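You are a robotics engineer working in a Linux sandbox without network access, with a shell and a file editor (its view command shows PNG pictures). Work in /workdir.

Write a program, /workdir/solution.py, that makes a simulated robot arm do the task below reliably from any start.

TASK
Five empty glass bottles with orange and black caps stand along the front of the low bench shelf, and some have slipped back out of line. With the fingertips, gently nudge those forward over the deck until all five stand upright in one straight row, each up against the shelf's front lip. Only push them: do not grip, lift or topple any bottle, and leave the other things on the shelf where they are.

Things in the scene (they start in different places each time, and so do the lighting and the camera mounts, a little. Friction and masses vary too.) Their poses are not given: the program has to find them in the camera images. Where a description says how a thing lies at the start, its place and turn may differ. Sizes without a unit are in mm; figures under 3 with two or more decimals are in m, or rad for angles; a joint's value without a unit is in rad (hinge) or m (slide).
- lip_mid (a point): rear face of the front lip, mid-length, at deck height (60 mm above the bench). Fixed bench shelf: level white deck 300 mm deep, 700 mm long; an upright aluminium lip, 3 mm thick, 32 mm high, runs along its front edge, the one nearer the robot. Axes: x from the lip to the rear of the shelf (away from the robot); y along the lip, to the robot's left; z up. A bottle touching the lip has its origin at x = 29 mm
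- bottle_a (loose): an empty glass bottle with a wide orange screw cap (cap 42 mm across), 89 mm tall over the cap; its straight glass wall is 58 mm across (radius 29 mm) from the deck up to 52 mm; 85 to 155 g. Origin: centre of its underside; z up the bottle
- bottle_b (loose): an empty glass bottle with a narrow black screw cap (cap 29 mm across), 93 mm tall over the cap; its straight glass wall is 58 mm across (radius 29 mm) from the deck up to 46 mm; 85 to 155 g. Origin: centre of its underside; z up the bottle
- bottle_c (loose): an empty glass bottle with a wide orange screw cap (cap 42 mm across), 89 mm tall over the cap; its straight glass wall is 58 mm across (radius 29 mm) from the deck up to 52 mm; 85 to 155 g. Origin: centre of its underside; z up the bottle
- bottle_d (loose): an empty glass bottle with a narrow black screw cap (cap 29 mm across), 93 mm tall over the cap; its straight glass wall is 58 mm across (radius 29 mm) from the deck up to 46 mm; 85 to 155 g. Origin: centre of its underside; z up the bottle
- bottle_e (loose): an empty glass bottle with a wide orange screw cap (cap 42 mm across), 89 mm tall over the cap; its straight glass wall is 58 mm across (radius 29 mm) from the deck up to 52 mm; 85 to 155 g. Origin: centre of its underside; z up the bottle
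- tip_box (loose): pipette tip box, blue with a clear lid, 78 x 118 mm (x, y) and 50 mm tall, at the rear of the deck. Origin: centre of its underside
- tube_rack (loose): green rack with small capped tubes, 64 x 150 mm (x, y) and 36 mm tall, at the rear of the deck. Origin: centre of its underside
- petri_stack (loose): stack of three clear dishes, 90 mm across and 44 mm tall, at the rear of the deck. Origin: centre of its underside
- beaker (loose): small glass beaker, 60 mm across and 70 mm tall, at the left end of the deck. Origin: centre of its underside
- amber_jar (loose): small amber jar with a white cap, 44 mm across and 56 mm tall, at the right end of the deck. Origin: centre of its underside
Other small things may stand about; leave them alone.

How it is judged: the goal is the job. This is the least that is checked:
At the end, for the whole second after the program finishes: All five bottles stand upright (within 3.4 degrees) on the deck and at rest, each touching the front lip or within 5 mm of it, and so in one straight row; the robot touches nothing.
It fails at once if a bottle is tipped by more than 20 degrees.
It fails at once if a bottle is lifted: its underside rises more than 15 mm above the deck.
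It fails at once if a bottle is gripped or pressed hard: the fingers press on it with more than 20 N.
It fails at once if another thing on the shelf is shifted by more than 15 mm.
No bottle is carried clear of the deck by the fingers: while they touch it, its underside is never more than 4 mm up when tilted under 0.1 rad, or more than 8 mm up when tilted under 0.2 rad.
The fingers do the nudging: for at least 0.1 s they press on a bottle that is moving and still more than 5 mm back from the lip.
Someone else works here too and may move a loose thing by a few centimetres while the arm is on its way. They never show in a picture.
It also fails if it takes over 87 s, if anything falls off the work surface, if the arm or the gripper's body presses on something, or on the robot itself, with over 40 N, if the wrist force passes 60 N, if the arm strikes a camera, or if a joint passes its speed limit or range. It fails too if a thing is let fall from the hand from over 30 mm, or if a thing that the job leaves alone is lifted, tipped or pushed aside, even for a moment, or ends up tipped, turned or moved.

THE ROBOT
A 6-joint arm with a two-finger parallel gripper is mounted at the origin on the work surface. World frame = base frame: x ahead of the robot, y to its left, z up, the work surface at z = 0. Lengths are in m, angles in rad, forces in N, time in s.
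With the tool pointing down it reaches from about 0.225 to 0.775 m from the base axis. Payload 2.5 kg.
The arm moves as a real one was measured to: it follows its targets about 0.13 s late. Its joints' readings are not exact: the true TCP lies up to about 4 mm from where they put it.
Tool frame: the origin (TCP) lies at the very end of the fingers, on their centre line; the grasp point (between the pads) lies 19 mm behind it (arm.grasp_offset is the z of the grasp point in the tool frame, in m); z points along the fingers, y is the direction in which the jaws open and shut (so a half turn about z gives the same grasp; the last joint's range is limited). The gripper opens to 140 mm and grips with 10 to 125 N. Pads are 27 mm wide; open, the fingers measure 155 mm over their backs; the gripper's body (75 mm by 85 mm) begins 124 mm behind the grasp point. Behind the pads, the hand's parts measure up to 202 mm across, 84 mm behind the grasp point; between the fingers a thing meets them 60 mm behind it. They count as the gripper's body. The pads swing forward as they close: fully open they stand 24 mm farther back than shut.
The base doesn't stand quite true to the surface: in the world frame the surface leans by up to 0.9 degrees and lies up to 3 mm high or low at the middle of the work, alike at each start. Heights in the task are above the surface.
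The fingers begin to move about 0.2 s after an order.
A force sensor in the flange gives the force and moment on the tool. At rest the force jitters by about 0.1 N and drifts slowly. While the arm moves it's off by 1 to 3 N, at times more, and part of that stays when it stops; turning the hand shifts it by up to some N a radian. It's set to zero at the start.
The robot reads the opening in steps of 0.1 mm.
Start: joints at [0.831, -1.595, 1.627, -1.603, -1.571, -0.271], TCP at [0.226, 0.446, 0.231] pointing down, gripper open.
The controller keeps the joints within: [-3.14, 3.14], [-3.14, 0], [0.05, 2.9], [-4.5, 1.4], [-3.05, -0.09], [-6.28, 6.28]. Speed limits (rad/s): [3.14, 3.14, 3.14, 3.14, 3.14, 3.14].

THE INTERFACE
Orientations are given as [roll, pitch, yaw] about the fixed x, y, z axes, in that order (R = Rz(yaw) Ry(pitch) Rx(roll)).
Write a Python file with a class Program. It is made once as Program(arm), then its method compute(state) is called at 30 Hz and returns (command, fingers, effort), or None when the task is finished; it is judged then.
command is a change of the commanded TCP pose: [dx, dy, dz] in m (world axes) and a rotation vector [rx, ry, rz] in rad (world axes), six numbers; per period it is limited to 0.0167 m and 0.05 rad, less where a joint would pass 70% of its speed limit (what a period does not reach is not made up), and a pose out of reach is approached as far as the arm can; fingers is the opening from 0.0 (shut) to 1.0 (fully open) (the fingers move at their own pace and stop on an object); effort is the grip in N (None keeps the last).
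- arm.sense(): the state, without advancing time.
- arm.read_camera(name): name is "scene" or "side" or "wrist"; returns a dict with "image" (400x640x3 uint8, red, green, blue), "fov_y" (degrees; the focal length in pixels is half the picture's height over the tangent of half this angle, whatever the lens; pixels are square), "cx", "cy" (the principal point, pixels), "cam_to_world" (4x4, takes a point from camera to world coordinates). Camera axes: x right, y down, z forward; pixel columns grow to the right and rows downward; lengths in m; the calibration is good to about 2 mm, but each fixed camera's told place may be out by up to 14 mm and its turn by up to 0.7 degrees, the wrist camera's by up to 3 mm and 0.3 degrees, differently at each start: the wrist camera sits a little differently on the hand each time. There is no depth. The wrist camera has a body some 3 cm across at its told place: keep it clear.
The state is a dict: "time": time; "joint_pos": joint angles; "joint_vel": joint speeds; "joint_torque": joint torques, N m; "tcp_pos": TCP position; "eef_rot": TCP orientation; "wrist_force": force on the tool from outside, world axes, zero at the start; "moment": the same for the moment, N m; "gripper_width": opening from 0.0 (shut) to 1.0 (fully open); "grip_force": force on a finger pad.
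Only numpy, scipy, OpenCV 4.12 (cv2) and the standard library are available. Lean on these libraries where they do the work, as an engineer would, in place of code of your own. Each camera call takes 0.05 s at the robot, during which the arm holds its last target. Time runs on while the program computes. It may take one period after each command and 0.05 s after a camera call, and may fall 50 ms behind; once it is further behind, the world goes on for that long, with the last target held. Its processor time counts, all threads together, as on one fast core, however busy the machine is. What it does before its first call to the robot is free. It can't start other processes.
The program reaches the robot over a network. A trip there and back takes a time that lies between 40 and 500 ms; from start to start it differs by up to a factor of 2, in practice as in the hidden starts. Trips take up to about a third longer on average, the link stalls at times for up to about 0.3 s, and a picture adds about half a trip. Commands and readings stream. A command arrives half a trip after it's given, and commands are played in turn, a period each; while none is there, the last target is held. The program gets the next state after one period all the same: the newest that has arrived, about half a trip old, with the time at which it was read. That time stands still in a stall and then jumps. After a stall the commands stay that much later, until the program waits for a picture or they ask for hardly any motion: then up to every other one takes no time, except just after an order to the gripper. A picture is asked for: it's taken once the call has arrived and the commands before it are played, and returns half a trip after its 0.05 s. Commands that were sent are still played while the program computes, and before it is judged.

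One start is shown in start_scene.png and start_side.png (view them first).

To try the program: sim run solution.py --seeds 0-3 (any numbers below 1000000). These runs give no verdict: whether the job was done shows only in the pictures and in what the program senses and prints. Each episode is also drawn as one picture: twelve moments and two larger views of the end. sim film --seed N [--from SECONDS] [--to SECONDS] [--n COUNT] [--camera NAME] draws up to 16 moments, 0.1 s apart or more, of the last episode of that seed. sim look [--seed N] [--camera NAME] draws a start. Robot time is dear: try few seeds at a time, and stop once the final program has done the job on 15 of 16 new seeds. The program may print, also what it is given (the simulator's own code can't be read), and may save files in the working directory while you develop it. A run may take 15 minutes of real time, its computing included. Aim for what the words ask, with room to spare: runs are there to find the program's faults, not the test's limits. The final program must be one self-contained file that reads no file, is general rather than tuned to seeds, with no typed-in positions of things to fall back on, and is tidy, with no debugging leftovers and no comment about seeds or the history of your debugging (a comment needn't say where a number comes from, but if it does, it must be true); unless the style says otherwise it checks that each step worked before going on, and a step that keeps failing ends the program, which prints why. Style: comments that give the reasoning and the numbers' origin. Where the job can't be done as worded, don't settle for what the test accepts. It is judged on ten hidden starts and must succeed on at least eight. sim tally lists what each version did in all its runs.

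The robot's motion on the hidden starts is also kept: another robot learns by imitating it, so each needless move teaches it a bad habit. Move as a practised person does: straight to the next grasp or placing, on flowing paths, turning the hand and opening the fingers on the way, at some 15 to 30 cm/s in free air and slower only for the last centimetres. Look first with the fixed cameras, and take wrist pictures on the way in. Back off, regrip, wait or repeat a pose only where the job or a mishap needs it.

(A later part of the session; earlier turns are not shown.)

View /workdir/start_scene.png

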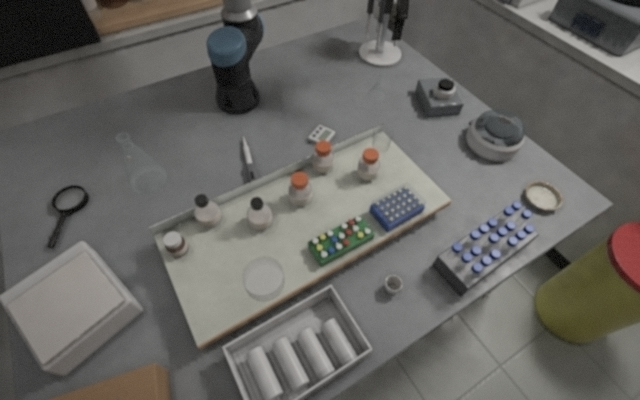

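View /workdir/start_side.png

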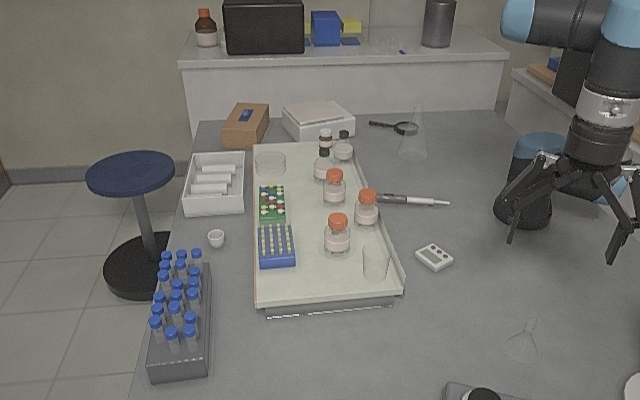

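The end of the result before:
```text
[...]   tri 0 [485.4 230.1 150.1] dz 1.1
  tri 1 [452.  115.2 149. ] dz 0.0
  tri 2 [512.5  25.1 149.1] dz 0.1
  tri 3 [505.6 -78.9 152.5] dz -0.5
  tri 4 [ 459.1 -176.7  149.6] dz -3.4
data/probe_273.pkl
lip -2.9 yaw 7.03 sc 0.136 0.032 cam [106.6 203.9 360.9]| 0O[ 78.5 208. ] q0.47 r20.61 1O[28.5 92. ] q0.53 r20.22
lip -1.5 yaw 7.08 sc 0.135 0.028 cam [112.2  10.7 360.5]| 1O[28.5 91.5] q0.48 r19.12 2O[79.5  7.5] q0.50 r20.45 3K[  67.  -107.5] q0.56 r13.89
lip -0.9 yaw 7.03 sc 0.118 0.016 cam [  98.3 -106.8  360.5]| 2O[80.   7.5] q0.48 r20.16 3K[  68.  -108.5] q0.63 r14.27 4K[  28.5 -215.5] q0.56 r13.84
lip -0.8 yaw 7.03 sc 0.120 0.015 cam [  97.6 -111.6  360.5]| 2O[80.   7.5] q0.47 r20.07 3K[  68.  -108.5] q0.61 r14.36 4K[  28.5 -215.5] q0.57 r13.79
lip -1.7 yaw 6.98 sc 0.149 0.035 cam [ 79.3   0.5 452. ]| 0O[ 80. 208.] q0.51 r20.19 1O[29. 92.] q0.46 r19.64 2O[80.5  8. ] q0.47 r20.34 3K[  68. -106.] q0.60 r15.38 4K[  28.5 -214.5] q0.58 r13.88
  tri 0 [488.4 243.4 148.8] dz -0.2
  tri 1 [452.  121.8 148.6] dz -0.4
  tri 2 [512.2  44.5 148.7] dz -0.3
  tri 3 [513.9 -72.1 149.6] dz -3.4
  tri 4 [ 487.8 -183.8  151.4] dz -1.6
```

```bash
cd /workdir; cat > solution.py <<'E'
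"""Nudge five bottles forward until they stand in a row against the shelf's lip.

The fixed cameras give the shelf and the caps. For each bottle that stands back, the hand
takes a wrist picture on its way in, comes down behind the bottle and pushes it low on its
wall with two slightly parted fingertips until the wrist feels it meet the lip. A last
picture of the whole row checks the result.

Lengths are in m. Places are in the shelf's frame (x back from the lip, y along it, z above
the deck) unless they are called "world".
"""
from collections import deque
from dataclasses import dataclass

import cv2
import numpy as np
from scipy.ndimage import map_coordinates, maximum_filter
from scipy.optimize import linear_sum_assignment
from scipy.spatial.transform import Rotation

# From the task's description.
PERIOD = 1 / 30
DECK_HEIGHT, DECK_DEPTH, DECK_LENGTH = 0.060, 0.300, 0.700
LIP_HEIGHT, LIP_THICKNESS = 0.032, 0.003
RADIUS = 0.029
FULL_OPENING, PAD_WIDTH = 0.140, 0.027
BOTTLE_COUNT = {"orange": 3, "black": 2}
CAP_HEIGHT = {"orange": 0.089, "black": 0.093}
# Measured in wrist pictures: the flat tops, a little smaller than the size over the ribs.
CAP_RADIUS = {"orange": 0.0202, "black": 0.0140}

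# Two fingertips this far apart cradle the 58 mm wall, so that it cannot roll off sideways,
# and are far too close together to grip it.
FINGER_GAP = 0.024
# Leaning the hand away from the bottle lets only the tips touch, keeps the knuckles off the
# cap and points the wrist camera (itself tilted 12.6 degrees) straight down.
LEAN = np.radians(12)
# From a cradled bottle's axis back to the TCP.
CRADLE = np.sqrt(RADIUS**2 - (FINGER_GAP / 2) ** 2) + PAD_WIDTH / 2 * np.cos(LEAN)
# A bottle tips when friction x push height exceeds its radius, so push low, and below the
# lip's top; this still clears the deck by more than the arm's and the surface's errors.
PUSH_HEIGHT = 0.016
TRAVEL_HEIGHT = 0.130       # over the tallest cap (93 mm), with room to round the corners
OVERVIEW_HEIGHT = 0.190     # from here the wrist camera sees the whole row
ENTRY_GAP = 0.010           # between fingertips and bottle on the way down
IN_LINE = 0.003             # of the 5 mm allowed; the rest is left for measuring error

FREE_SPEED, PUSH_SPEED, CREEP_SPEED = 0.26, 0.06, 0.004     # m/s
ACCELERATION = 1.0          # m/s^2
TURN_RATE = 1.3             # rad/s, under the interface's 1.5
CREEP_ZONE = 0.004
OVERTRAVEL = 0.010
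CONTACT_FORCE = 3.0
MAX_TRIES = 3


class Failure(Exception):
    """The job cannot go on; the message says why."""


@dataclass(eq=False)
class Bottle:
    cap: str
    place: np.ndarray       # x, y of its axis
    tolerance: float        # gap to the lip that its latest measurement cannot tell from none
    tries: int = 0

    @property
    def gap(self):
        return self.place[0] - RADIUS

    def __str__(self):
        return f"{self.cap}-capped bottle at y = {self.place[1] * 1000:.0f} mm"


class Shelf:
    """The shelf's frame: its origin is the middle of the lip's rear face, at deck height."""

    def __init__(self, xy, yaw):
        self.origin = np.array([xy[0], xy[1], DECK_HEIGHT])
        self.yaw = yaw
        self.axes = Rotation.from_euler("z", yaw).as_matrix()

    def to_world(self, point):
        return self.origin + np.asarray(point) @ self.axes.T

    def to_local(self, point):
        return (np.asarray(point) - self.origin) @ self.axes

    def moved(self, x, y, turn=0.0):
        return Shelf(self.to_world([x, y, 0]), self.yaw + turn)


class View:
    """A picture together with the camera that took it."""

    def __init__(self, shot):
        self.image = shot["image"]
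        pose = np.asarray(shot["cam_to_world"])
        focal = self.image.shape[0] / 2 / np.tan(np.radians(shot["fov_y"]) / 2)
        lens = np.array([[focal, 0, shot["cx"]], [0, focal, shot["cy"]], [0, 0, 1]])
        self.position = pose[:3, 3]
        self.projection = lens @ pose[:3, :3].T

    def plan(self, shelf, z, xs, ys, step):
        """The picture laid on the level z as a map: rows span xs, columns span ys."""
        corner = shelf.to_world([xs[0], ys[0], z]) - self.position
        grid = np.column_stack([shelf.axes[:, 1] * step, shelf.axes[:, 0] * step, corner])
        size = (round((ys[1] - ys[0]) / step) + 1, round((xs[1] - xs[0]) / step) + 1)
        return cv2.warpPerspective(
            self.image, self.projection @ grid, size, borderMode=cv2.BORDER_REPLICATE,
            flags=cv2.INTER_LINEAR | cv2.WARP_INVERSE_MAP).astype(np.float32)


# ------------------------------------------------------------------------------ seeing

def peak_of(score):
    return np.unravel_index(score.argmax(), score.shape)


def disc_mean(image, radius):
    """Mean of the image over a disc (radius in pixels) about each pixel."""
    n = int(np.ceil(radius))
    disc = np.clip(radius + 0.5 - np.hypot(*np.mgrid[-n:n + 1, -n:n + 1]), 0, 1)
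    return cv2.filter2D(image, -1, (disc / disc.sum()).astype(np.float32))


def cap_colour(plan, cap):
    """How much each pixel looks like such a cap, 0 to 1; by ratios, as the light varies."""
    red, green, blue = cv2.split(plan)
    if cap == "orange":
        return np.clip((red - green) / (red + 10) / 0.3, 0, 1) * (green > blue)
    white = np.percentile(green, 75) + 1
    return np.clip((0.75 - np.maximum(np.maximum(red, green), blue) / white) / 0.4, 0, 1)


def fit_deck(view, guess, turns, reach, step):
    """The frame near the guess in which the deck's outline best fits bright-inside edges."""
    rows, cols = round(DECK_DEPTH / step), round(DECK_LENGTH / step)
    half = DECK_LENGTH / 2 + reach
    limit = 36 * step       # caps an edge's say, so that long edges beat strong short ones
    fits = []
    for turn in np.radians(turns):
        frame = guess.moved(0, 0, turn)
        plan = view.plan(frame, 0, (-reach, DECK_DEPTH + reach), (-half, half), step)
        light = np.log(plan[..., 2] + 10)
        rise_x = np.clip(cv2.Sobel(light, -1, 0, 1) / 8, -limit, limit)
        rise_y = np.clip(cv2.Sobel(light, -1, 1, 0) / 8, -limit, limit)
        long = cv2.blur(rise_x, (cols, 1), anchor=(0, 0))[:, :-cols]
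        short = cv2.blur(rise_y, (1, rows), anchor=(0, 0))[:-rows]
        # The front edge counts least: bottles and the lip's shadow break it up.
        score = 0.5 * long[:-rows] - 1.5 * long[rows:] + short[:, :-cols] - short[:, cols:]
        i, j = peak_of(score)
        fits.append((score[i, j], frame.moved(i * step - reach, j * step - reach)))
    return max(fits, key=lambda fit: fit[0])[1]


def survey(scene, side):
    """The shelf and the five bottles, roughly, from the two fixed cameras."""
    # The search covers all that the arm can reach ahead of it.
    rough = fit_deck(scene, Shelf((0.45, 0), 0), np.arange(-25, 26), 0.25, 0.005)
    # Each camera is out by a centimetre or two in its own way, so each gets its own fit of
    # the deck; measured from that, their caps agree.
    frames = [fit_deck(view, start, np.arange(-1, 1.1, 0.25), 0.01, 0.002) for view, start in
              ((scene, rough), (side, fit_deck(side, rough, np.arange(-2, 3), 0.05, 0.005)))]
    step, xs, ys = 0.002, (0, 0.18), (-0.34, 0.34)
    plans = [view.plan(frame, 0.082, xs, ys, step)      # 82 mm: half-way up the caps
             for view, frame in zip((scene, side), frames)]
    bottles, taken = [], np.zeros(plans[0].shape[:2], np.uint8)
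    for cap, count in BOTTLE_COUNT.items():
        blobs = []
        for plan in plans:
            colour = cap_colour(plan, cap)
            blob = disc_mean(colour, 0.9 * CAP_RADIUS[cap] / step)
            blobs.append(np.maximum(blob - 0.7 * disc_mean(colour, 1.7 * CAP_RADIUS[cap] / step), 0))
        # Only what both cameras show at cap height is a cap. The side camera looks along y,
        # so it is given much slack that way.
        score = blobs[0] * maximum_filter(blobs[1], (7, 25))
        for _ in range(count):
            score[taken > 0] = 0
            i, j = peak_of(score)
            if score[i, j] < 0.02:
                return None
            bottles.append(Bottle(cap, np.array([xs[0] + i * step, ys[0] + j * step]), 0.012))
            cv2.circle(taken, (int(j), int(i)), round(1.7 * RADIUS / step), 1, -1)
    # The side camera takes the deck's near end face for deck, so y is the scene camera's.
    x = frames[0].to_local(frames[1].origin)[0] / 2
    return frames[0].moved(x, 0, (frames[1].yaw - frames[0].yaw) / 2), bottles


def fit_lip(view, shelf):
    """The shelf's frame corrected to the lip in a wrist picture, or None if no lip shows."""
    step, reach, margin, bins = 0.0005, 0.030, 0.025, 48
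    middle = shelf.to_local(view.position)[1]
    ys = (max(middle - 0.24, -0.33), min(middle + 0.24, 0.33))
    middle = np.mean(ys)
    plan = view.plan(shelf, LIP_HEIGHT, (-reach - margin, reach + margin), ys, step)
    light = cv2.resize(np.log(plan[..., 1] + 10), (bins, len(plan)), interpolation=cv2.INTER_AREA)
    light = cv2.blur(light, (1, 3))
    # The lip's top is a thin line, brighter than the bench before it and the face behind it.
    width = round(LIP_THICKNESS / step)
    front, back = light - np.roll(light, width, 0), light - np.roll(light, -width, 0)
    ridge = np.clip(np.minimum(front, back), -0.02, 0.12) + 0.25 * np.clip(front, -0.1, 0.2)
    offsets, slopes = np.arange(-reach, reach, step), np.radians(np.arange(-2.5, 2.5, 0.1))
    along = ((np.arange(bins) + 0.5) / bins - 0.5) * np.ptp(ys)
    rows = (offsets[:, None] + slopes[:, None, None] * along + reach + margin) / step
    cols = np.broadcast_to(np.arange(bins), rows.shape)
    score = cv2.GaussianBlur(map_coordinates(ridge, [rows, cols], order=1).mean(2), (0, 0), 0.8)
    i, j = peak_of(score)
    if score[i, j] < 0.04:
        return None
    return shelf.moved(offsets[j] + LIP_THICKNESS / 2 - slopes[i] * middle, 0, -slopes[i])


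def find_caps(view, shelf, cap):
    """Places of such caps in a wrist picture: circles of the right size and colour."""
    step, xs, ys = 0.001, (-0.02, 0.21), (-0.34, 0.34)
    plan = view.plan(shelf, CAP_HEIGHT[cap], xs, ys, step)
    light = cv2.GaussianBlur(np.log(plan + 20), (0, 0), 0.6)
    gx, gy = cv2.Sobel(light, -1, 0, 1) / 8, cv2.Sobel(light, -1, 1, 0) / 8
    # Edge directions as doubled angles, all clear edges counting alike: under glare a cap
    # can be lighter or darker than what lies around it.
    xx, xy, yy = (np.einsum("ijk,ijk->ij", a, b) for a, b in ((gx, gx), (gx, gy), (gy, gy)))
    strength = np.sqrt(xx + yy) + 1e-6
    weight = 1 / (strength * (strength + 0.1))
    radius = CAP_RADIUS[cap] / step
    n = int(radius) + 3
    u, v = np.mgrid[-n:n + 1, -n:n + 1].astype(np.float32)
    ring = np.exp(-0.5 * ((np.hypot(u, v) - radius) / 0.6) ** 2)
    ring, angle = ring / ring.sum(), 2 * np.arctan2(v, u)
    rim = (cv2.filter2D((xx - yy) * weight, -1, ring * np.cos(angle))
           + cv2.filter2D(2 * xy * weight, -1, ring * np.sin(angle)))
    rim *= disc_mean(cap_colour(plan, cap), radius) > 0.15
    places = []
    for i, j in np.argwhere((rim > 0.25) & (rim == maximum_filter(rim, round(2 * RADIUS / step)))):
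        if 0 < i < rim.shape[0] - 1 and 0 < j < rim.shape[1] - 1:
            fine = [(a - c) / (2 * (a - 2 * b + c) - 1e-9)      # vertex of a parabola
                    for a, b, c in (rim[i - 1:i + 2, j], rim[i, j - 1:j + 2])]
            places.append(np.array([xs[0], ys[0]]) + (np.array([i, j]) + fine) * step)
    return places


# ------------------------------------------------------------------------------ planning

def distance_to_segment(point, start, end):
    span = end - start
    share = np.clip((point - start) @ span / (span @ span + 1e-12), 0, 1)
    return np.linalg.norm(point - start - share * span)


def backward(heading):
    """Unit vector from a bottle towards the fingers that push it on this heading."""
    return np.array([np.cos(heading), np.sin(heading)])


def choose_heading(bottle, others, row_ends):
    """The straightest push that leaves the neighbours alone, or None if there is none."""
    for heading in np.radians(sorted(range(-40, 41, 5), key=abs)):
        back = backward(heading)
        goal = bottle.place - back * max(bottle.gap, 0) / back[0]
        if not row_ends[0] <= goal[1] <= row_ends[1] and abs(goal[1]) >= abs(bottle.place[1]):
            continue
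        hand = (goal + back * CRADLE, bottle.place + back * (CRADLE + ENTRY_GAP + 0.015))
        if all(distance_to_segment(other.place, goal, bottle.place)
               > min(2 * RADIUS + 0.003, np.linalg.norm(other.place - bottle.place) - 0.001)
               and distance_to_segment(other.place, *hand) > 0.066 for other in others):
            return heading
    return None


def rounded_path(points, cuts):
    """Closely spaced points on a polyline whose corners are cut by parabolas."""
    points = np.asarray(points)
    u = np.linspace(0, 1, 60)[:, None]
    pieces = [points[:1]]
    for before, corner, after, cut in zip(points, points[1:], points[2:], cuts):
        ends = [corner + (p - corner) * min(cut / (np.linalg.norm(p - corner) + 1e-9), 0.5)
                for p in (before, after)]
        pieces.append((1 - u) ** 2 * ends[0] + 2 * u * (1 - u) * corner + u**2 * ends[1])
    coarse = np.vstack(pieces + [points[-1:]])
    run = np.r_[0, np.cumsum(np.linalg.norm(np.diff(coarse, axis=0), axis=1))]
    even = np.linspace(0, run[-1], int(run[-1] / 0.0005) + 4)
    return np.column_stack([np.interp(even, run, column) for column in coarse.T])


def schedule(path, limits):
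    """Share of the path done after each period, from rest to rest, within the speed limits."""
    step = np.linalg.norm(np.diff(path, axis=0), axis=1).mean() + 1e-9
    curvature = np.linalg.norm(np.gradient(np.gradient(path, axis=0), axis=0), axis=1) / step**2
    squared = np.minimum(np.square(limits), ACCELERATION / (curvature + 1e-6))
    squared[[0, -1]] = 0
    gain = 2 * ACCELERATION * step * np.arange(len(path))
    squared = np.minimum(np.minimum.accumulate(squared - gain) + gain,
                         np.minimum.accumulate((squared + gain)[::-1])[::-1] - gain)
    speed = np.sqrt(np.maximum(squared, 0))
    times = np.r_[0, np.cumsum(2 * step / (speed[1:] + speed[:-1]))]
    shares = np.interp(np.arange(0, times[-1] + PERIOD, PERIOD), times, np.linspace(0, 1, len(path)))
    # A short running mean takes the jerks out of the changes of acceleration.
    return np.convolve(np.pad(shares, (1, 2), "edge"), np.ones(3) / 3, "valid")


# ------------------------------------------------------------------------------ the job

class Program:
    def __init__(self, arm):
        cv2.setNumThreads(1)
        self.arm = arm
        self.state = None
        self.target = self.attitude = None      # the commanded TCP pose, world
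        self.shelf, self.bottles, self.row_ends = None, [], None
        self.steps = self.job()

    def compute(self, state):
        self.state = state
        try:
            command = next(self.steps, None)
        except Failure as failure:
            print(f"Stopped: {failure}")
            return None
        return None if command is None else (command, FINGER_GAP / FULL_OPENING, 10.0)

    def job(self):
        self.target = np.array(self.state["tcp_pos"])
        self.attitude = Rotation.from_euler("xyz", self.state["eef_rot"])
        self.look_around()
        exit_path = []
        while True:
            bottle = self.next_bottle()
            if bottle is None:
                yield from self.check_row(exit_path)
                exit_path = []
                if all(b.gap <= IN_LINE for b in self.bottles):
                    gaps = ", ".join(f"{b.gap * 1000:.1f}" for b in self.bottles)
                    print(f"All five bottles stand in line; gaps to the lip in mm: {gaps}")
                    return
            else:
                exit_path = yield from self.nudge(bottle, exit_path)

    def look_around(self):
        for _ in range(MAX_TRIES):
            found = survey(View(self.arm.read_camera("scene")), View(self.arm.read_camera("side")))
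            if found:
                self.shelf, self.bottles = found
                self.bottles.sort(key=lambda b: -b.place[1])
                self.row_ends = (self.bottles[-1].place[1] - 0.015, self.bottles[0].place[1] + 0.015)
                return
        raise Failure("the fixed cameras do not show five caps on the shelf")

    def look_down(self):
        """Update the lip and the bottles from a wrist picture; returns the bottles seen."""
        view = View(self.arm.read_camera("wrist"))
        shelf = fit_lip(view, self.shelf)
        if shelf is None:
            return []
        self.shelf, seen = shelf, []
        for cap in BOTTLE_COUNT:
            known = [b for b in self.bottles if b.cap == cap]
            places = find_caps(view, shelf, cap)
            # A bottle may have been moved by a few centimetres, but not by this much.
            farthest = 0.075
            apart = np.array([[np.linalg.norm(b.place - p) for p in places] for b in known])
            for i, j in zip(*linear_sum_assignment(np.minimum(apart, farthest))):
                if apart[i, j] < farthest:
                    known[i].place, known[i].tolerance = places[j], IN_LINE
                    seen.append(known[i])
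        return seen

    def heading_for(self, bottle):
        return choose_heading(bottle, [b for b in self.bottles if b is not bottle], self.row_ends)

    def next_bottle(self):
        """The nearest bottle along the row that stands back and can be pushed."""
        waiting = [b for b in self.bottles if b.gap > b.tolerance]
        if not waiting:
            return None
        y = self.shelf.to_local(self.target)[1]
        return min(waiting, key=lambda b: (self.heading_for(b) is None, abs(b.place[1] - y)))

    def nudge(self, bottle, exit_path):
        """Look at one bottle and push it home; returns the way up from where that ends."""
        if bottle.tries == MAX_TRIES:
            yield from self.travel(exit_path[:-1], exit_path[-1] if exit_path else self.target)
            raise Failure(f"the {bottle} is not in line after {MAX_TRIES} tries")
        bottle.tries += 1
        x = min(bottle.place[0] + CRADLE + 0.022, 0.175)
        yield from self.travel(exit_path, self.shelf.to_world([x, bottle.place[1], TRAVEL_HEIGHT]))
        if bottle not in self.look_down():
            yield from self.check_row([])
            return []
        heading = self.heading_for(bottle)
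        if heading is None or bottle.gap <= IN_LINE:
            return []
        return (yield from self.push(bottle, heading))

    def check_row(self, exit_path):
        y = np.mean(self.row_ends)
        for attempt in range(MAX_TRIES):
            x = max(b.place[0] for b in self.bottles) + 0.055 + 0.03 * attempt
            yield from self.travel(exit_path, self.shelf.to_world([x, y, OVERVIEW_HEIGHT + 0.03 * attempt]))
            exit_path = []
            if len(self.look_down()) == len(self.bottles):
                return
        raise Failure("the wrist camera does not show the lip and all five bottles")

    def push(self, bottle, heading):
        back = self.shelf.axes @ np.r_[backward(heading), 0]
        touch = self.shelf.to_world([*bottle.place, PUSH_HEIGHT]) + back * CRADLE
        stroke = bottle.gap / np.cos(heading)
        home = touch - back * stroke
        entry = touch + back * ENTRY_GAP
        over = entry + back * 0.006 + [0, 0, 0.07]
        path = rounded_path([self.target, over, entry, home - back * OVERTRAVEL], [0.03, 0.012])
        to_go = (path - home) @ back
        limits = np.where(path[:, 2] > entry[2] + 0.015, FREE_SPEED, PUSH_SPEED)
        limits = np.minimum(limits, np.maximum(CREEP_SPEED, 4 * (to_go - CREEP_ZONE)))
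        forces = deque(maxlen=12)
        felt = False
        for command in self.follow(path, limits, self.hand_attitude(heading), turn_share=0.3):
            force = self.state["wrist_force"] @ back
            forces.append(force)
            if (self.target - home) @ back < 0.015 and force - np.median(forces) > CONTACT_FORCE:
                felt = True
                break
            yield command
        if felt:
            bottle.place = bottle.place - backward(heading) * stroke
        clear = self.target + back * 0.014
        return [clear, np.r_[(clear + back * 0.008)[:2], DECK_HEIGHT + TRAVEL_HEIGHT]]

    def hand_attitude(self, heading=0.0):
        """Fingers down and leaning, jaws across the push, the camera on the bottle's side."""
        return Rotation.from_euler("xyz", [np.pi, -LEAN, np.pi + self.shelf.yaw + heading])

    def travel(self, exit_path, goal):
        path = rounded_path([self.target, *exit_path, goal], [0.012, 0.045])
        yield from self.follow(path, np.full(len(path), FREE_SPEED), self.hand_attitude())

    def follow(self, path, limits, attitude, turn_share=1.0):
        """Commands that run along a world path, turning the hand over its first share."""
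        start = self.attitude
        turn = (attitude * start.inv()).as_rotvec()
        length = np.linalg.norm(np.diff(path, axis=0), axis=1).sum()
        stations = np.linspace(0, 1, len(path))
        turning = TURN_RATE * turn_share * length / (np.linalg.norm(turn) + 1e-9)
        limits = np.where(stations <= turn_share, np.minimum(limits, turning + 1e-6), limits)
        for share in schedule(path, limits):
            position = np.array([np.interp(share, stations, column) for column in path.T])
            attitude = Rotation.from_rotvec(turn * min(share / turn_share, 1)) * start
            command = np.r_[position - self.target, (attitude * self.attitude.inv()).as_rotvec()]
            self.target, self.attitude = position, attitude
            yield command
E
cat > dev/hook.py <<'E'

# ---- development logging
import pickle as _pk
_Base=Program
class _Arm:
    def __init__(s,a,o): s.a=a;s.o=o
    def read_camera(s,n):
        c=s.a.read_camera(n);o=s.o
        o.shots.append((n,c,s.a.sense(),None if o.shelf is None else (o.shelf.origin,o.shelf.yaw),[(b.cap,b.place.copy()) for b in o.bottles]));return c
class Program(_Base):
    def __init__(s,arm):
        s.shots=[];s.log=[];s.pushes=[];super().__init__(_Arm(arm,s))
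    def show(s,tag,seen=()):
        print('%5.1f %s yaw %.2f'%(s.state['time'],tag,np.degrees(s.shelf.yaw)),' '.join('%s%s(%.1f,%.0f)'%('*' if b in seen else ' ',b.cap[0],b.gap*1e3,b.place[1]*1e3) for b in s.bottles))
    def look_around(s):
        super().look_around();s.show('fixed');s.id='%d_%d'%tuple(s.shelf.origin[:2]*1e3);print('id',s.id)
    def look_down(s):
        r=super().look_down();s.show('wrist',r);return r
    def push(s,b,h):
        i=len(s.log);back=s.shelf.axes@np.r_[backward(h),0]
        home=s.shelf.to_world([*b.place,PUSH_HEIGHT])+back*(CRADLE-b.gap/np.cos(h))
        r=yield from super().push(b,h)
        s.pushes.append((i,len(s.log),home,back,h));return r
    def compute(s,st):
        r=super().compute(st);s.log.append((st,s.target.copy()))
        if r is None:
            for i,j,home,back,h in s.pushes:
                F=np.array([l[0]['wrist_force']@back for l in s.log]);base=np.median(F[j-25:j-8]);k=j-8+F[j-8:j+25].argmax()
                print('  push h%.0f %.1fs stop cmd %.1f meas %.1f peak %.1fN at %.1f'%(np.degrees(h),(j-i)/30,(s.log[j-1][1]-home)@back*1e3,(s.log[j][0]['tcp_pos']-home)@back*1e3,F[k]-base,(s.log[k][0]['tcp_pos']-home)@back*1e3))
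            _pk.dump((s.shots,s.log,s.pushes),open('/workdir/data/run_%s.pkl'%getattr(s,'id','x'),'wb'))
        return r
E
cat > dev/off.py <<'E'
import pickle,glob,sys,time;sys.path.insert(0,'.')
from solution import *
cv2.setNumThreads(1);np.set_printoptions(precision=1,suppress=True)
for f in sorted(glob.glob('data/probe*')):
    shots=pickle.load(open(f,'rb'))[0];t=time.time()
    sh,B=survey(View(shots[0][1]),View(shots[1][1]));print(f,time.time()-t,[(b.cap[0],b.place*1e3) for b in B])
    for s in shots:
        if s[0]!='wrist':continue
        v=View(s[1]);t=time.time();s2=fit_lip(v,sh);t1=time.time()
        print('  ',s2.origin*1e3,'%.2f'%np.degrees(s2.yaw),[(c[0],(p*1e3).round(1).tolist()) for c in BOTTLE_COUNT for p in find_caps(v,s2,c)],'%.3f %.3f'%(t1-t,time.time()-t1))
E
python3 dev/off.py
```

```text
data/probe_-178.pkl 0.07337069511413574 [('o', array([ 110., -104.])), ('o', array([  28., -222.])), ('o', array([ 28., 118.])), ('b', array([110., -12.])), ('b', array([110., 224.]))]
   [441.7 -26.1  60. ] -5.75 [('o', [28.6, 119.3]), ('b', [112.3, 222.9]), ('b', [114.5, 2.0]), ('b', [174.0, 196.5]), ('b', [188.6, 161.9]), ('b', [188.9, 259.8])] 0.015 0.074
   [440.  -25.9  60. ] -5.75 [('o', [27.8, -216.0]), ('o', [28.3, 118.4]), ('o', [87.7, -236.4]), ('o', [113.8, -102.4]), ('b', [59.4, 84.7]), ('b', [83.7, -238.7]), ('b', [112.2, 224.2]), ('b', [114.3, -11.9]), ('b', [178.3, -31.3]), ('b', [192.6, 32.9]), ('b', [194.1, -65.1])] 0.013 0.069
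   [438.8 -25.8  60. ] -5.75 [('o', [28.2, -217.1]), ('o', [29.8, 118.0]), ('o', [87.3, -259.9]), ('o', [114.9, -102.3]), ('b', [40.6, 95.5]), ('b', [83.1, -243.0]), ('b', [115.1, -13.1]), ('b', [177.9, -130.6]), ('b', [201.6, -66.4])] 0.014 0.072
   [438.7 -25.8  60. ] -5.75 [('o', [28.3, -217.2]), ('o', [29.9, 117.9]), ('o', [87.4, -261.1]), ('o', [115.0, -102.3]), ('b', [40.5, 95.0]), ('b', [83.4, -243.5]), ('b', [115.0, -13.0]), ('b', [177.9, -135.2]), ('b', [205.5, -70.8])] 0.013 0.071
   [439.5 -25.9  60. ] -5.85 [('o', [28.1, -216.7]), ('o', [29.5, 119.1]), ('o', [72.8, -261.0]), ('o', [114.4, -101.4]), ('b', [69.4, -237.1]), ('b', [112.6, 224.5]), ('b', [114.7, -11.6]), ('b', [130.0, -46.8]), ('b', [144.5, 39.7]), ('b', [171.5, 73.2]), ('b', [175.2, -85.6]), ('b', [205.0, -26.5]), ('b', [205.1, 11.0])] 0.013 0.072
data/probe_1106.pkl 0.06692385673522949 [('o', array([ 122., -106.])), ('o', array([ 34., 100.])), ('o', array([  34., -214.])), ('b', array([ 96., 214.])), ('b', array([86.,  0.]))]
   [426.9 108.8  60. ] -5.63 [('o', [27.9, 102.0]), ('o', [209.0, 81.1]), ('b', [87.1, -1.9]), ('b', [96.1, 208.0]), ('b', [170.2, 181.5]), ('b', [184.4, 246.0]), ('b', [204.9, 78.1]), ('b', [209.0, 28.1])] 0.013 0.072
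   [426.3 108.9  60. ] -5.03 [('o', [29.2, -214.8]), ('o', [28.8, 100.0]), ('o', [120.8, -109.4]), ('b', [87.0, -4.9]), ('b', [95.3, 153.2]), ('b', [98.3, 208.5]), ('b', [166.3, -24.1]), ('b', [178.0, 38.2]), ('b', [198.8, 119.7]), ('b', [202.2, -31.8])] 0.014 0.070
   [426.3 108.9  60. ] -5.13 [('o', [29.1, -216.3]), ('o', [28.7, 99.8]), ('o', [95.5, -274.8]), ('o', [121.1, -109.4]), ('b', [86.3, -5.1]), ('b', [97.7, -266.0]), ('b', [199.3, -132.8]), ('b', [209.0, 125.1])] 0.011 0.066
   [426.6 108.9  60. ] -5.03 [('o', [28.3, -216.2]), ('o', [28.6, 99.8]), ('o', [94.8, -276.1]), ('o', [120.3, -109.2]), ('b', [85.8, -4.9]), ('b', [97.6, -267.3]), ('b', [200.8, -138.9])] 0.016 0.070
   [425.8 108.9  60. ] -5.13 [('o', [28.4, 100.9]), ('o', [29.3, -215.0]), ('o', [82.7, -267.3]), ('o', [121.1, -108.7]), ('b', [-19.3, -224.1]), ('b', [83.9, -243.7]), ('b', [86.8, -3.8]), ('b', [98.5, 209.6]), ('b', [144.7, -51.4]), ('b', [159.3, 34.6]), ('b', [166.0, -95.8]), ('b', [165.8, 78.9])] 0.012 0.069
data/probe_174.pkl 0.06239795684814453 [('o', array([ 70., 200.])), ('o', array([90., -2.])), ('o', array([34., 88.])), ('b', array([  76., -102.])), ('b', array([  30., -196.]))]
   [426.   17.2  60. ] 1.45 [('o', [29.4, 97.2]), ('o', [65.3, 211.5]), ('o', [88.2, 5.3]), ('b', [36.2, 95.0]), ('b', [135.0, 171.2]), ('b', [147.4, 234.1])] 0.010 0.059
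   [426.6  17.2  60. ] 1.75 [('o', [28.2, 97.0]), ('o', [64.5, 211.9]), ('o', [76.8, -226.6]), ('o', [86.6, 5.1]), ('o', [181.6, 75.2]), ('b', [28.0, -192.9]), ('b', [76.3, -98.3]), ('b', [157.1, -22.8]), ('b', [169.5, 40.2]), ('b', [207.9, 15.3])] 0.010 0.059
   [425.6  17.2  60. ] 2.15 [('o', [29.7, 96.6]), ('o', [69.8, -263.6]), ('o', [86.6, 4.8]), ('b', [27.0, -193.6]), ('b', [76.3, -98.9]), ('b', [146.7, -130.6]), ('b', [158.6, -67.9]), ('b', [191.8, -141.0]), ('b', [193.3, -65.3])] 0.012 0.060
   [426.2  17.2  60. ] 1.75 [('o', [28.3, 96.7]), ('o', [70.8, -264.0]), ('o', [85.9, 5.4]), ('b', [27.9, -193.5]), ('b', [76.4, -98.5]), ('b', [146.2, -135.4]), ('b', [158.1, -71.9]), ('b', [191.8, -144.9]), ('b', [192.5, -68.9])] 0.010 0.063
   [426.5  17.2  60. ] 1.75 [('o', [28.0, 97.1]), ('o', [64.8, 211.9]), ('o', [67.7, -257.7]), ('o', [86.4, 5.1]), ('b', [27.9, -192.9]), ('b', [76.6, -98.0]), ('b', [133.8, -53.1]), ('b', [146.5, 32.2]), ('b', [154.1, 76.0]), ('b', [175.7, -92.8]), ('b', [207.1, -28.9])] 0.012 0.069
data/probe_273.pkl 0.06679701805114746 [('o', array([ 84., 194.])), ('o', array([88., -4.])), ('o', array([38., 76.])), ('b', array([  34., -222.])), ('b', array([  70., -116.]))]
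   [435.9  28.6  60. ] 7.02 [('o', [28.4, 91.0]), ('o', [79.0, 206.6]), ('o', [79.9, 7.0]), ('b', [152.0, 155.8]), ('b', [208.9, -14.7])] 0.012 0.075
   [434.3  28.5  60. ] 7.02 [('o', [28.7, 90.3]), ('o', [79.7, 6.4]), ('o', [79.9, 206.7]), ('b', [28.4, -215.3]), ('b', [67.2, -108.8]), ('b', [82.9, -229.6]), ('b', [158.2, -35.3]), ('b', [205.4, 28.1])] 0.018 0.080
   [433.1  28.3  60. ] 7.02 [('o', [29.3, 89.7]), ('o', [76.3, -274.8]), ('o', [80.2, 6.2]), ('b', [28.8, -216.7]), ('b', [67.9, -109.7]), ('b', [144.2, -153.7]), ('b', [159.9, -186.8]), ('b', [190.2, -164.8]), ('b', [191.1, -89.2]), ('b', [201.4, 18.6])] 0.014 0.079
   [433.1  28.3  60. ] 7.02 [('o', [29.3, 89.6]), ('o', [76.3, -275.8]), ('o', [80.2, 6.3]), ('b', [28.8, -216.7]), ('b', [67.8, -109.8]), ('b', [80.9, -268.7]), ('b', [143.5, -157.6]), ('b', [189.8, -169.7]), ('b', [190.4, -94.1])] 0.015 0.079
   [434.1  28.4  60. ] 6.92 [('o', [29.7, 90.9]), ('o', [73.7, -266.1]), ('o', [80.1, 6.9]), ('o', [79.7, 207.0]), ('b', [-3.1, -106.7]), ('b', [28.5, -215.8]), ('b', [67.7, -108.6]), ('b', [135.8, -61.8]), ('b', [150.1, 24.2]), ('b', [208.7, -34.7])] 0.013 0.075
```

```bash
cd /workdir; python3 - <<'E'
s=open('solution.py').read()
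s=s.replace('''    def plan(self, shelf, z, xs, ys, step):
        """The picture laid on the level z as a map: rows span xs, columns span ys."""
''','''    def plan(self, shelf, z, xs, ys, step, layer=None):
        """The picture, or a layer of its size, laid on the level z: rows span xs, columns ys."""
''').replace('''            self.image, self.projection @ grid, size, borderMode=cv2.BORDER_REPLICATE,
''','''            self.image if layer is None else layer, self.projection @ grid, size,
''')
s=s.replace('''    weight = 1 / (strength * (strength + 0.1))
''','''    weight = clear / (strength * (strength + 0.1))
''').replace('''    light = cv2.GaussianBlur(np.log(plan + 20), (0, 0), 0.6)
''','''    clear = np.zeros(view.image.shape[:2], np.uint8)
    clear[3:-3, 3:-3] = 1
    clear = view.plan(shelf, CAP_HEIGHT[cap], xs, ys, step, cv2.fillPoly(clear, [HAND_OUTLINE], 0))
    light = cv2.GaussianBlur(np.log(plan + 20), (0, 0), 0.6)
''').replace("rim *= disc_mean(cap_colour(plan, cap), radius) > 0.15","col = disc_mean(cap_colour(plan, cap) * clear, radius);rim *= col > 0.15")
s=s.replace('''CAP_RADIUS = {"orange": 0.0202, "black": 0.0140}
''','''CAP_RADIUS = {"orange": 0.0202, "black": 0.0140}
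# Traced in wrist pictures, with a margin: the pixels (column, row) that the hand covers.
HAND_OUTLINE = np.array([(25, 400), (220, 257), (250, 237), (280, 210), (352, 210),
                         (372, 245), (408, 257), (590, 400)], np.int32)
''')
open('solution.py','w').write(s)
open('dev/tmp.py','w').write(s.replace("places.append(np.array([xs[0], ys[0]]) + (np.array([i, j]) + fine) * step)","places.append(np.r_[np.array([xs[0], ys[0]]) + (np.array([i, j]) + fine) * step,rim[i,j]/10,col[i,j]/10])"))
E
sed 's/from solution/from tmp/; s/.round(1).tolist()/.round().astype(int).tolist()/' dev/off.py > dev/off2.py; python3 dev/off2.py
```

```text
data/probe_-178.pkl 0.07083392143249512 [('o', array([ 110., -104.])), ('o', array([  28., -222.])), ('o', array([ 28., 118.])), ('b', array([110., -12.])), ('b', array([110., 224.]))]
   [441.7 -26.1  60. ] -5.75 [('o', [29, 119, 49, 99]), ('b', [112, 223, 69, 87]), ('b', [115, 2, 36, 60])] 0.015 0.078
   [440.  -25.9  60. ] -5.75 [('o', [28, -216, 40, 93]), ('o', [28, 118, 51, 81]), ('o', [114, -102, 47, 99]), ('b', [59, 85, 25, 34]), ('b', [87, -226, 32, 15]), ('b', [112, 224, 58, 63]), ('b', [114, -12, 71, 93])] 0.014 0.076
   [438.8 -25.8  60. ] -5.75 [('o', [28, -217, 47, 98]), ('o', [30, 118, 55, 59]), ('o', [87, -260, 29, 20]), ('o', [115, -102, 51, 98]), ('b', [41, 95, 25, 15]), ('b', [83, -243, 27, 47]), ('b', [115, -13, 58, 86])] 0.015 0.078
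   [438.7 -25.8  60. ] -5.75 [('o', [28, -217, 47, 98]), ('o', [30, 118, 55, 59]), ('o', [87, -261, 32, 20]), ('o', [115, -102, 50, 98]), ('b', [83, -244, 27, 48]), ('b', [115, -13, 60, 85])] 0.014 0.077
   [439.5 -25.9  60. ] -5.85 [('o', [28, -217, 43, 98]), ('o', [29, 119, 47, 95]), ('o', [73, -261, 34, 20]), ('o', [114, -102, 31, 94]), ('b', [69, -237, 27, 44]), ('b', [113, 225, 51, 78])] 0.013 0.075
data/probe_1106.pkl 0.06152939796447754 [('o', array([ 122., -106.])), ('o', array([ 34., 100.])), ('o', array([  34., -214.])), ('b', array([ 96., 214.])), ('b', array([86.,  0.]))]
   [426.9 108.8  60. ] -5.63 [('o', [28, 102, 47, 99]), ('b', [87, -2, 57, 90]), ('b', [96, 208, 71, 93]), ('b', [205, 78, 27, 21]), ('b', [209, 28, 29, 30])] 0.014 0.073
   [426.3 108.9  60. ] -5.03 [('o', [29, -215, 33, 83]), ('o', [29, 100, 49, 99]), ('o', [121, -109, 41, 99]), ('b', [87, -5, 71, 97]), ('b', [95, 153, 26, 23]), ('b', [98, 209, 60, 32])] 0.013 0.076
   [426.3 108.9  60. ] -5.13 [('o', [29, -216, 47, 97]), ('o', [29, 100, 53, 99]), ('o', [96, -275, 38, 22]), ('o', [121, -109, 54, 99]), ('b', [86, -5, 53, 90]), ('b', [98, -266, 27, 26]), ('b', [209, 125, 28, 15])] 0.013 0.075
   [426.6 108.9  60. ] -5.03 [('o', [28, -216, 49, 97]), ('o', [29, 100, 48, 98]), ('o', [95, -276, 38, 22]), ('o', [120, -109, 53, 98]), ('b', [86, -5, 48, 90]), ('b', [98, -267, 28, 25])] 0.013 0.076
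   [425.8 108.9  60. ] -5.13 [('o', [28, 101, 45, 97]), ('o', [29, -215, 41, 98]), ('o', [83, -267, 42, 27]), ('o', [121, -109, 44, 97]), ('b', [-19, -224, 29, 51]), ('b', [84, -244, 26, 36]), ('b', [86, -4, 62, 95]), ('b', [98, 210, 55, 17])] 0.013 0.075
data/probe_174.pkl 0.0618138313293457 [('o', array([ 70., 200.])), ('o', array([90., -2.])), ('o', array([34., 88.])), ('b', array([  76., -102.])), ('b', array([  30., -196.]))]
   [426.   17.2  60. ] 1.45 [('o', [29, 97, 48, 99]), ('o', [65, 212, 51, 99]), ('o', [88, 5, 47, 99])] 0.012 0.069
   [426.6  17.2  60. ] 1.75 [('o', [28, 97, 55, 99]), ('o', [64, 212, 59, 99]), ('o', [87, 5, 53, 99]), ('b', [28, -193, 52, 99]), ('b', [76, -98, 62, 98])] 0.012 0.069
   [425.6  17.2  60. ] 2.15 [('o', [30, 97, 58, 99]), ('o', [70, -264, 32, 17]), ('o', [87, 5, 55, 99]), ('b', [27, -194, 53, 99]), ('b', [76, -99, 72, 88])] 0.011 0.070
   [426.2  17.2  60. ] 1.75 [('o', [28, 97, 56, 99]), ('o', [71, -264, 33, 16]), ('o', [86, 5, 55, 99]), ('b', [28, -194, 52, 98]), ('b', [76, -98, 70, 85])] 0.012 0.069
   [426.5  17.2  60. ] 1.75 [('o', [28, 97, 46, 98]), ('o', [65, 212, 57, 98]), ('o', [68, -258, 37, 18]), ('o', [86, 6, 32, 68]), ('b', [28, -193, 53, 97]), ('b', [77, -98, 68, 97])] 0.012 0.071
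data/probe_273.pkl 0.05904793739318848 [('o', array([ 84., 194.])), ('o', array([88., -4.])), ('o', array([38., 76.])), ('b', array([  34., -222.])), ('b', array([  70., -116.]))]
   [435.9  28.6  60. ] 7.02 [('o', [28, 91, 51, 99]), ('o', [79, 207, 48, 97]), ('o', [80, 7, 51, 100])] 0.011 0.069
   [434.3  28.5  60. ] 7.02 [('o', [29, 90, 49, 88]), ('o', [80, 6, 50, 98]), ('o', [80, 207, 56, 97]), ('b', [28, -215, 50, 99]), ('b', [67, -109, 53, 91]), ('b', [81, -225, 26, 29])] 0.015 0.072
   [433.1  28.3  60. ] 7.02 [('o', [29, 90, 51, 92]), ('o', [76, -275, 32, 24]), ('o', [80, 6, 48, 97]), ('b', [29, -217, 57, 96]), ('b', [68, -110, 68, 54])] 0.012 0.076
   [433.1  28.3  60. ] 7.02 [('o', [29, 90, 51, 93]), ('o', [76, -276, 32, 24]), ('o', [80, 6, 47, 97]), ('b', [29, -217, 56, 95]), ('b', [68, -110, 65, 52]), ('b', [81, -269, 25, 22])] 0.013 0.074
   [434.1  28.4  60. ] 6.92 [('o', [30, 91, 46, 95]), ('o', [74, -266, 39, 26]), ('o', [80, 7, 35, 86]), ('o', [80, 207, 53, 96]), ('b', [-3, -107, 27, 67]), ('b', [29, -216, 56, 98]), ('b', [68, -109, 61, 82])] 0.014 0.078
```

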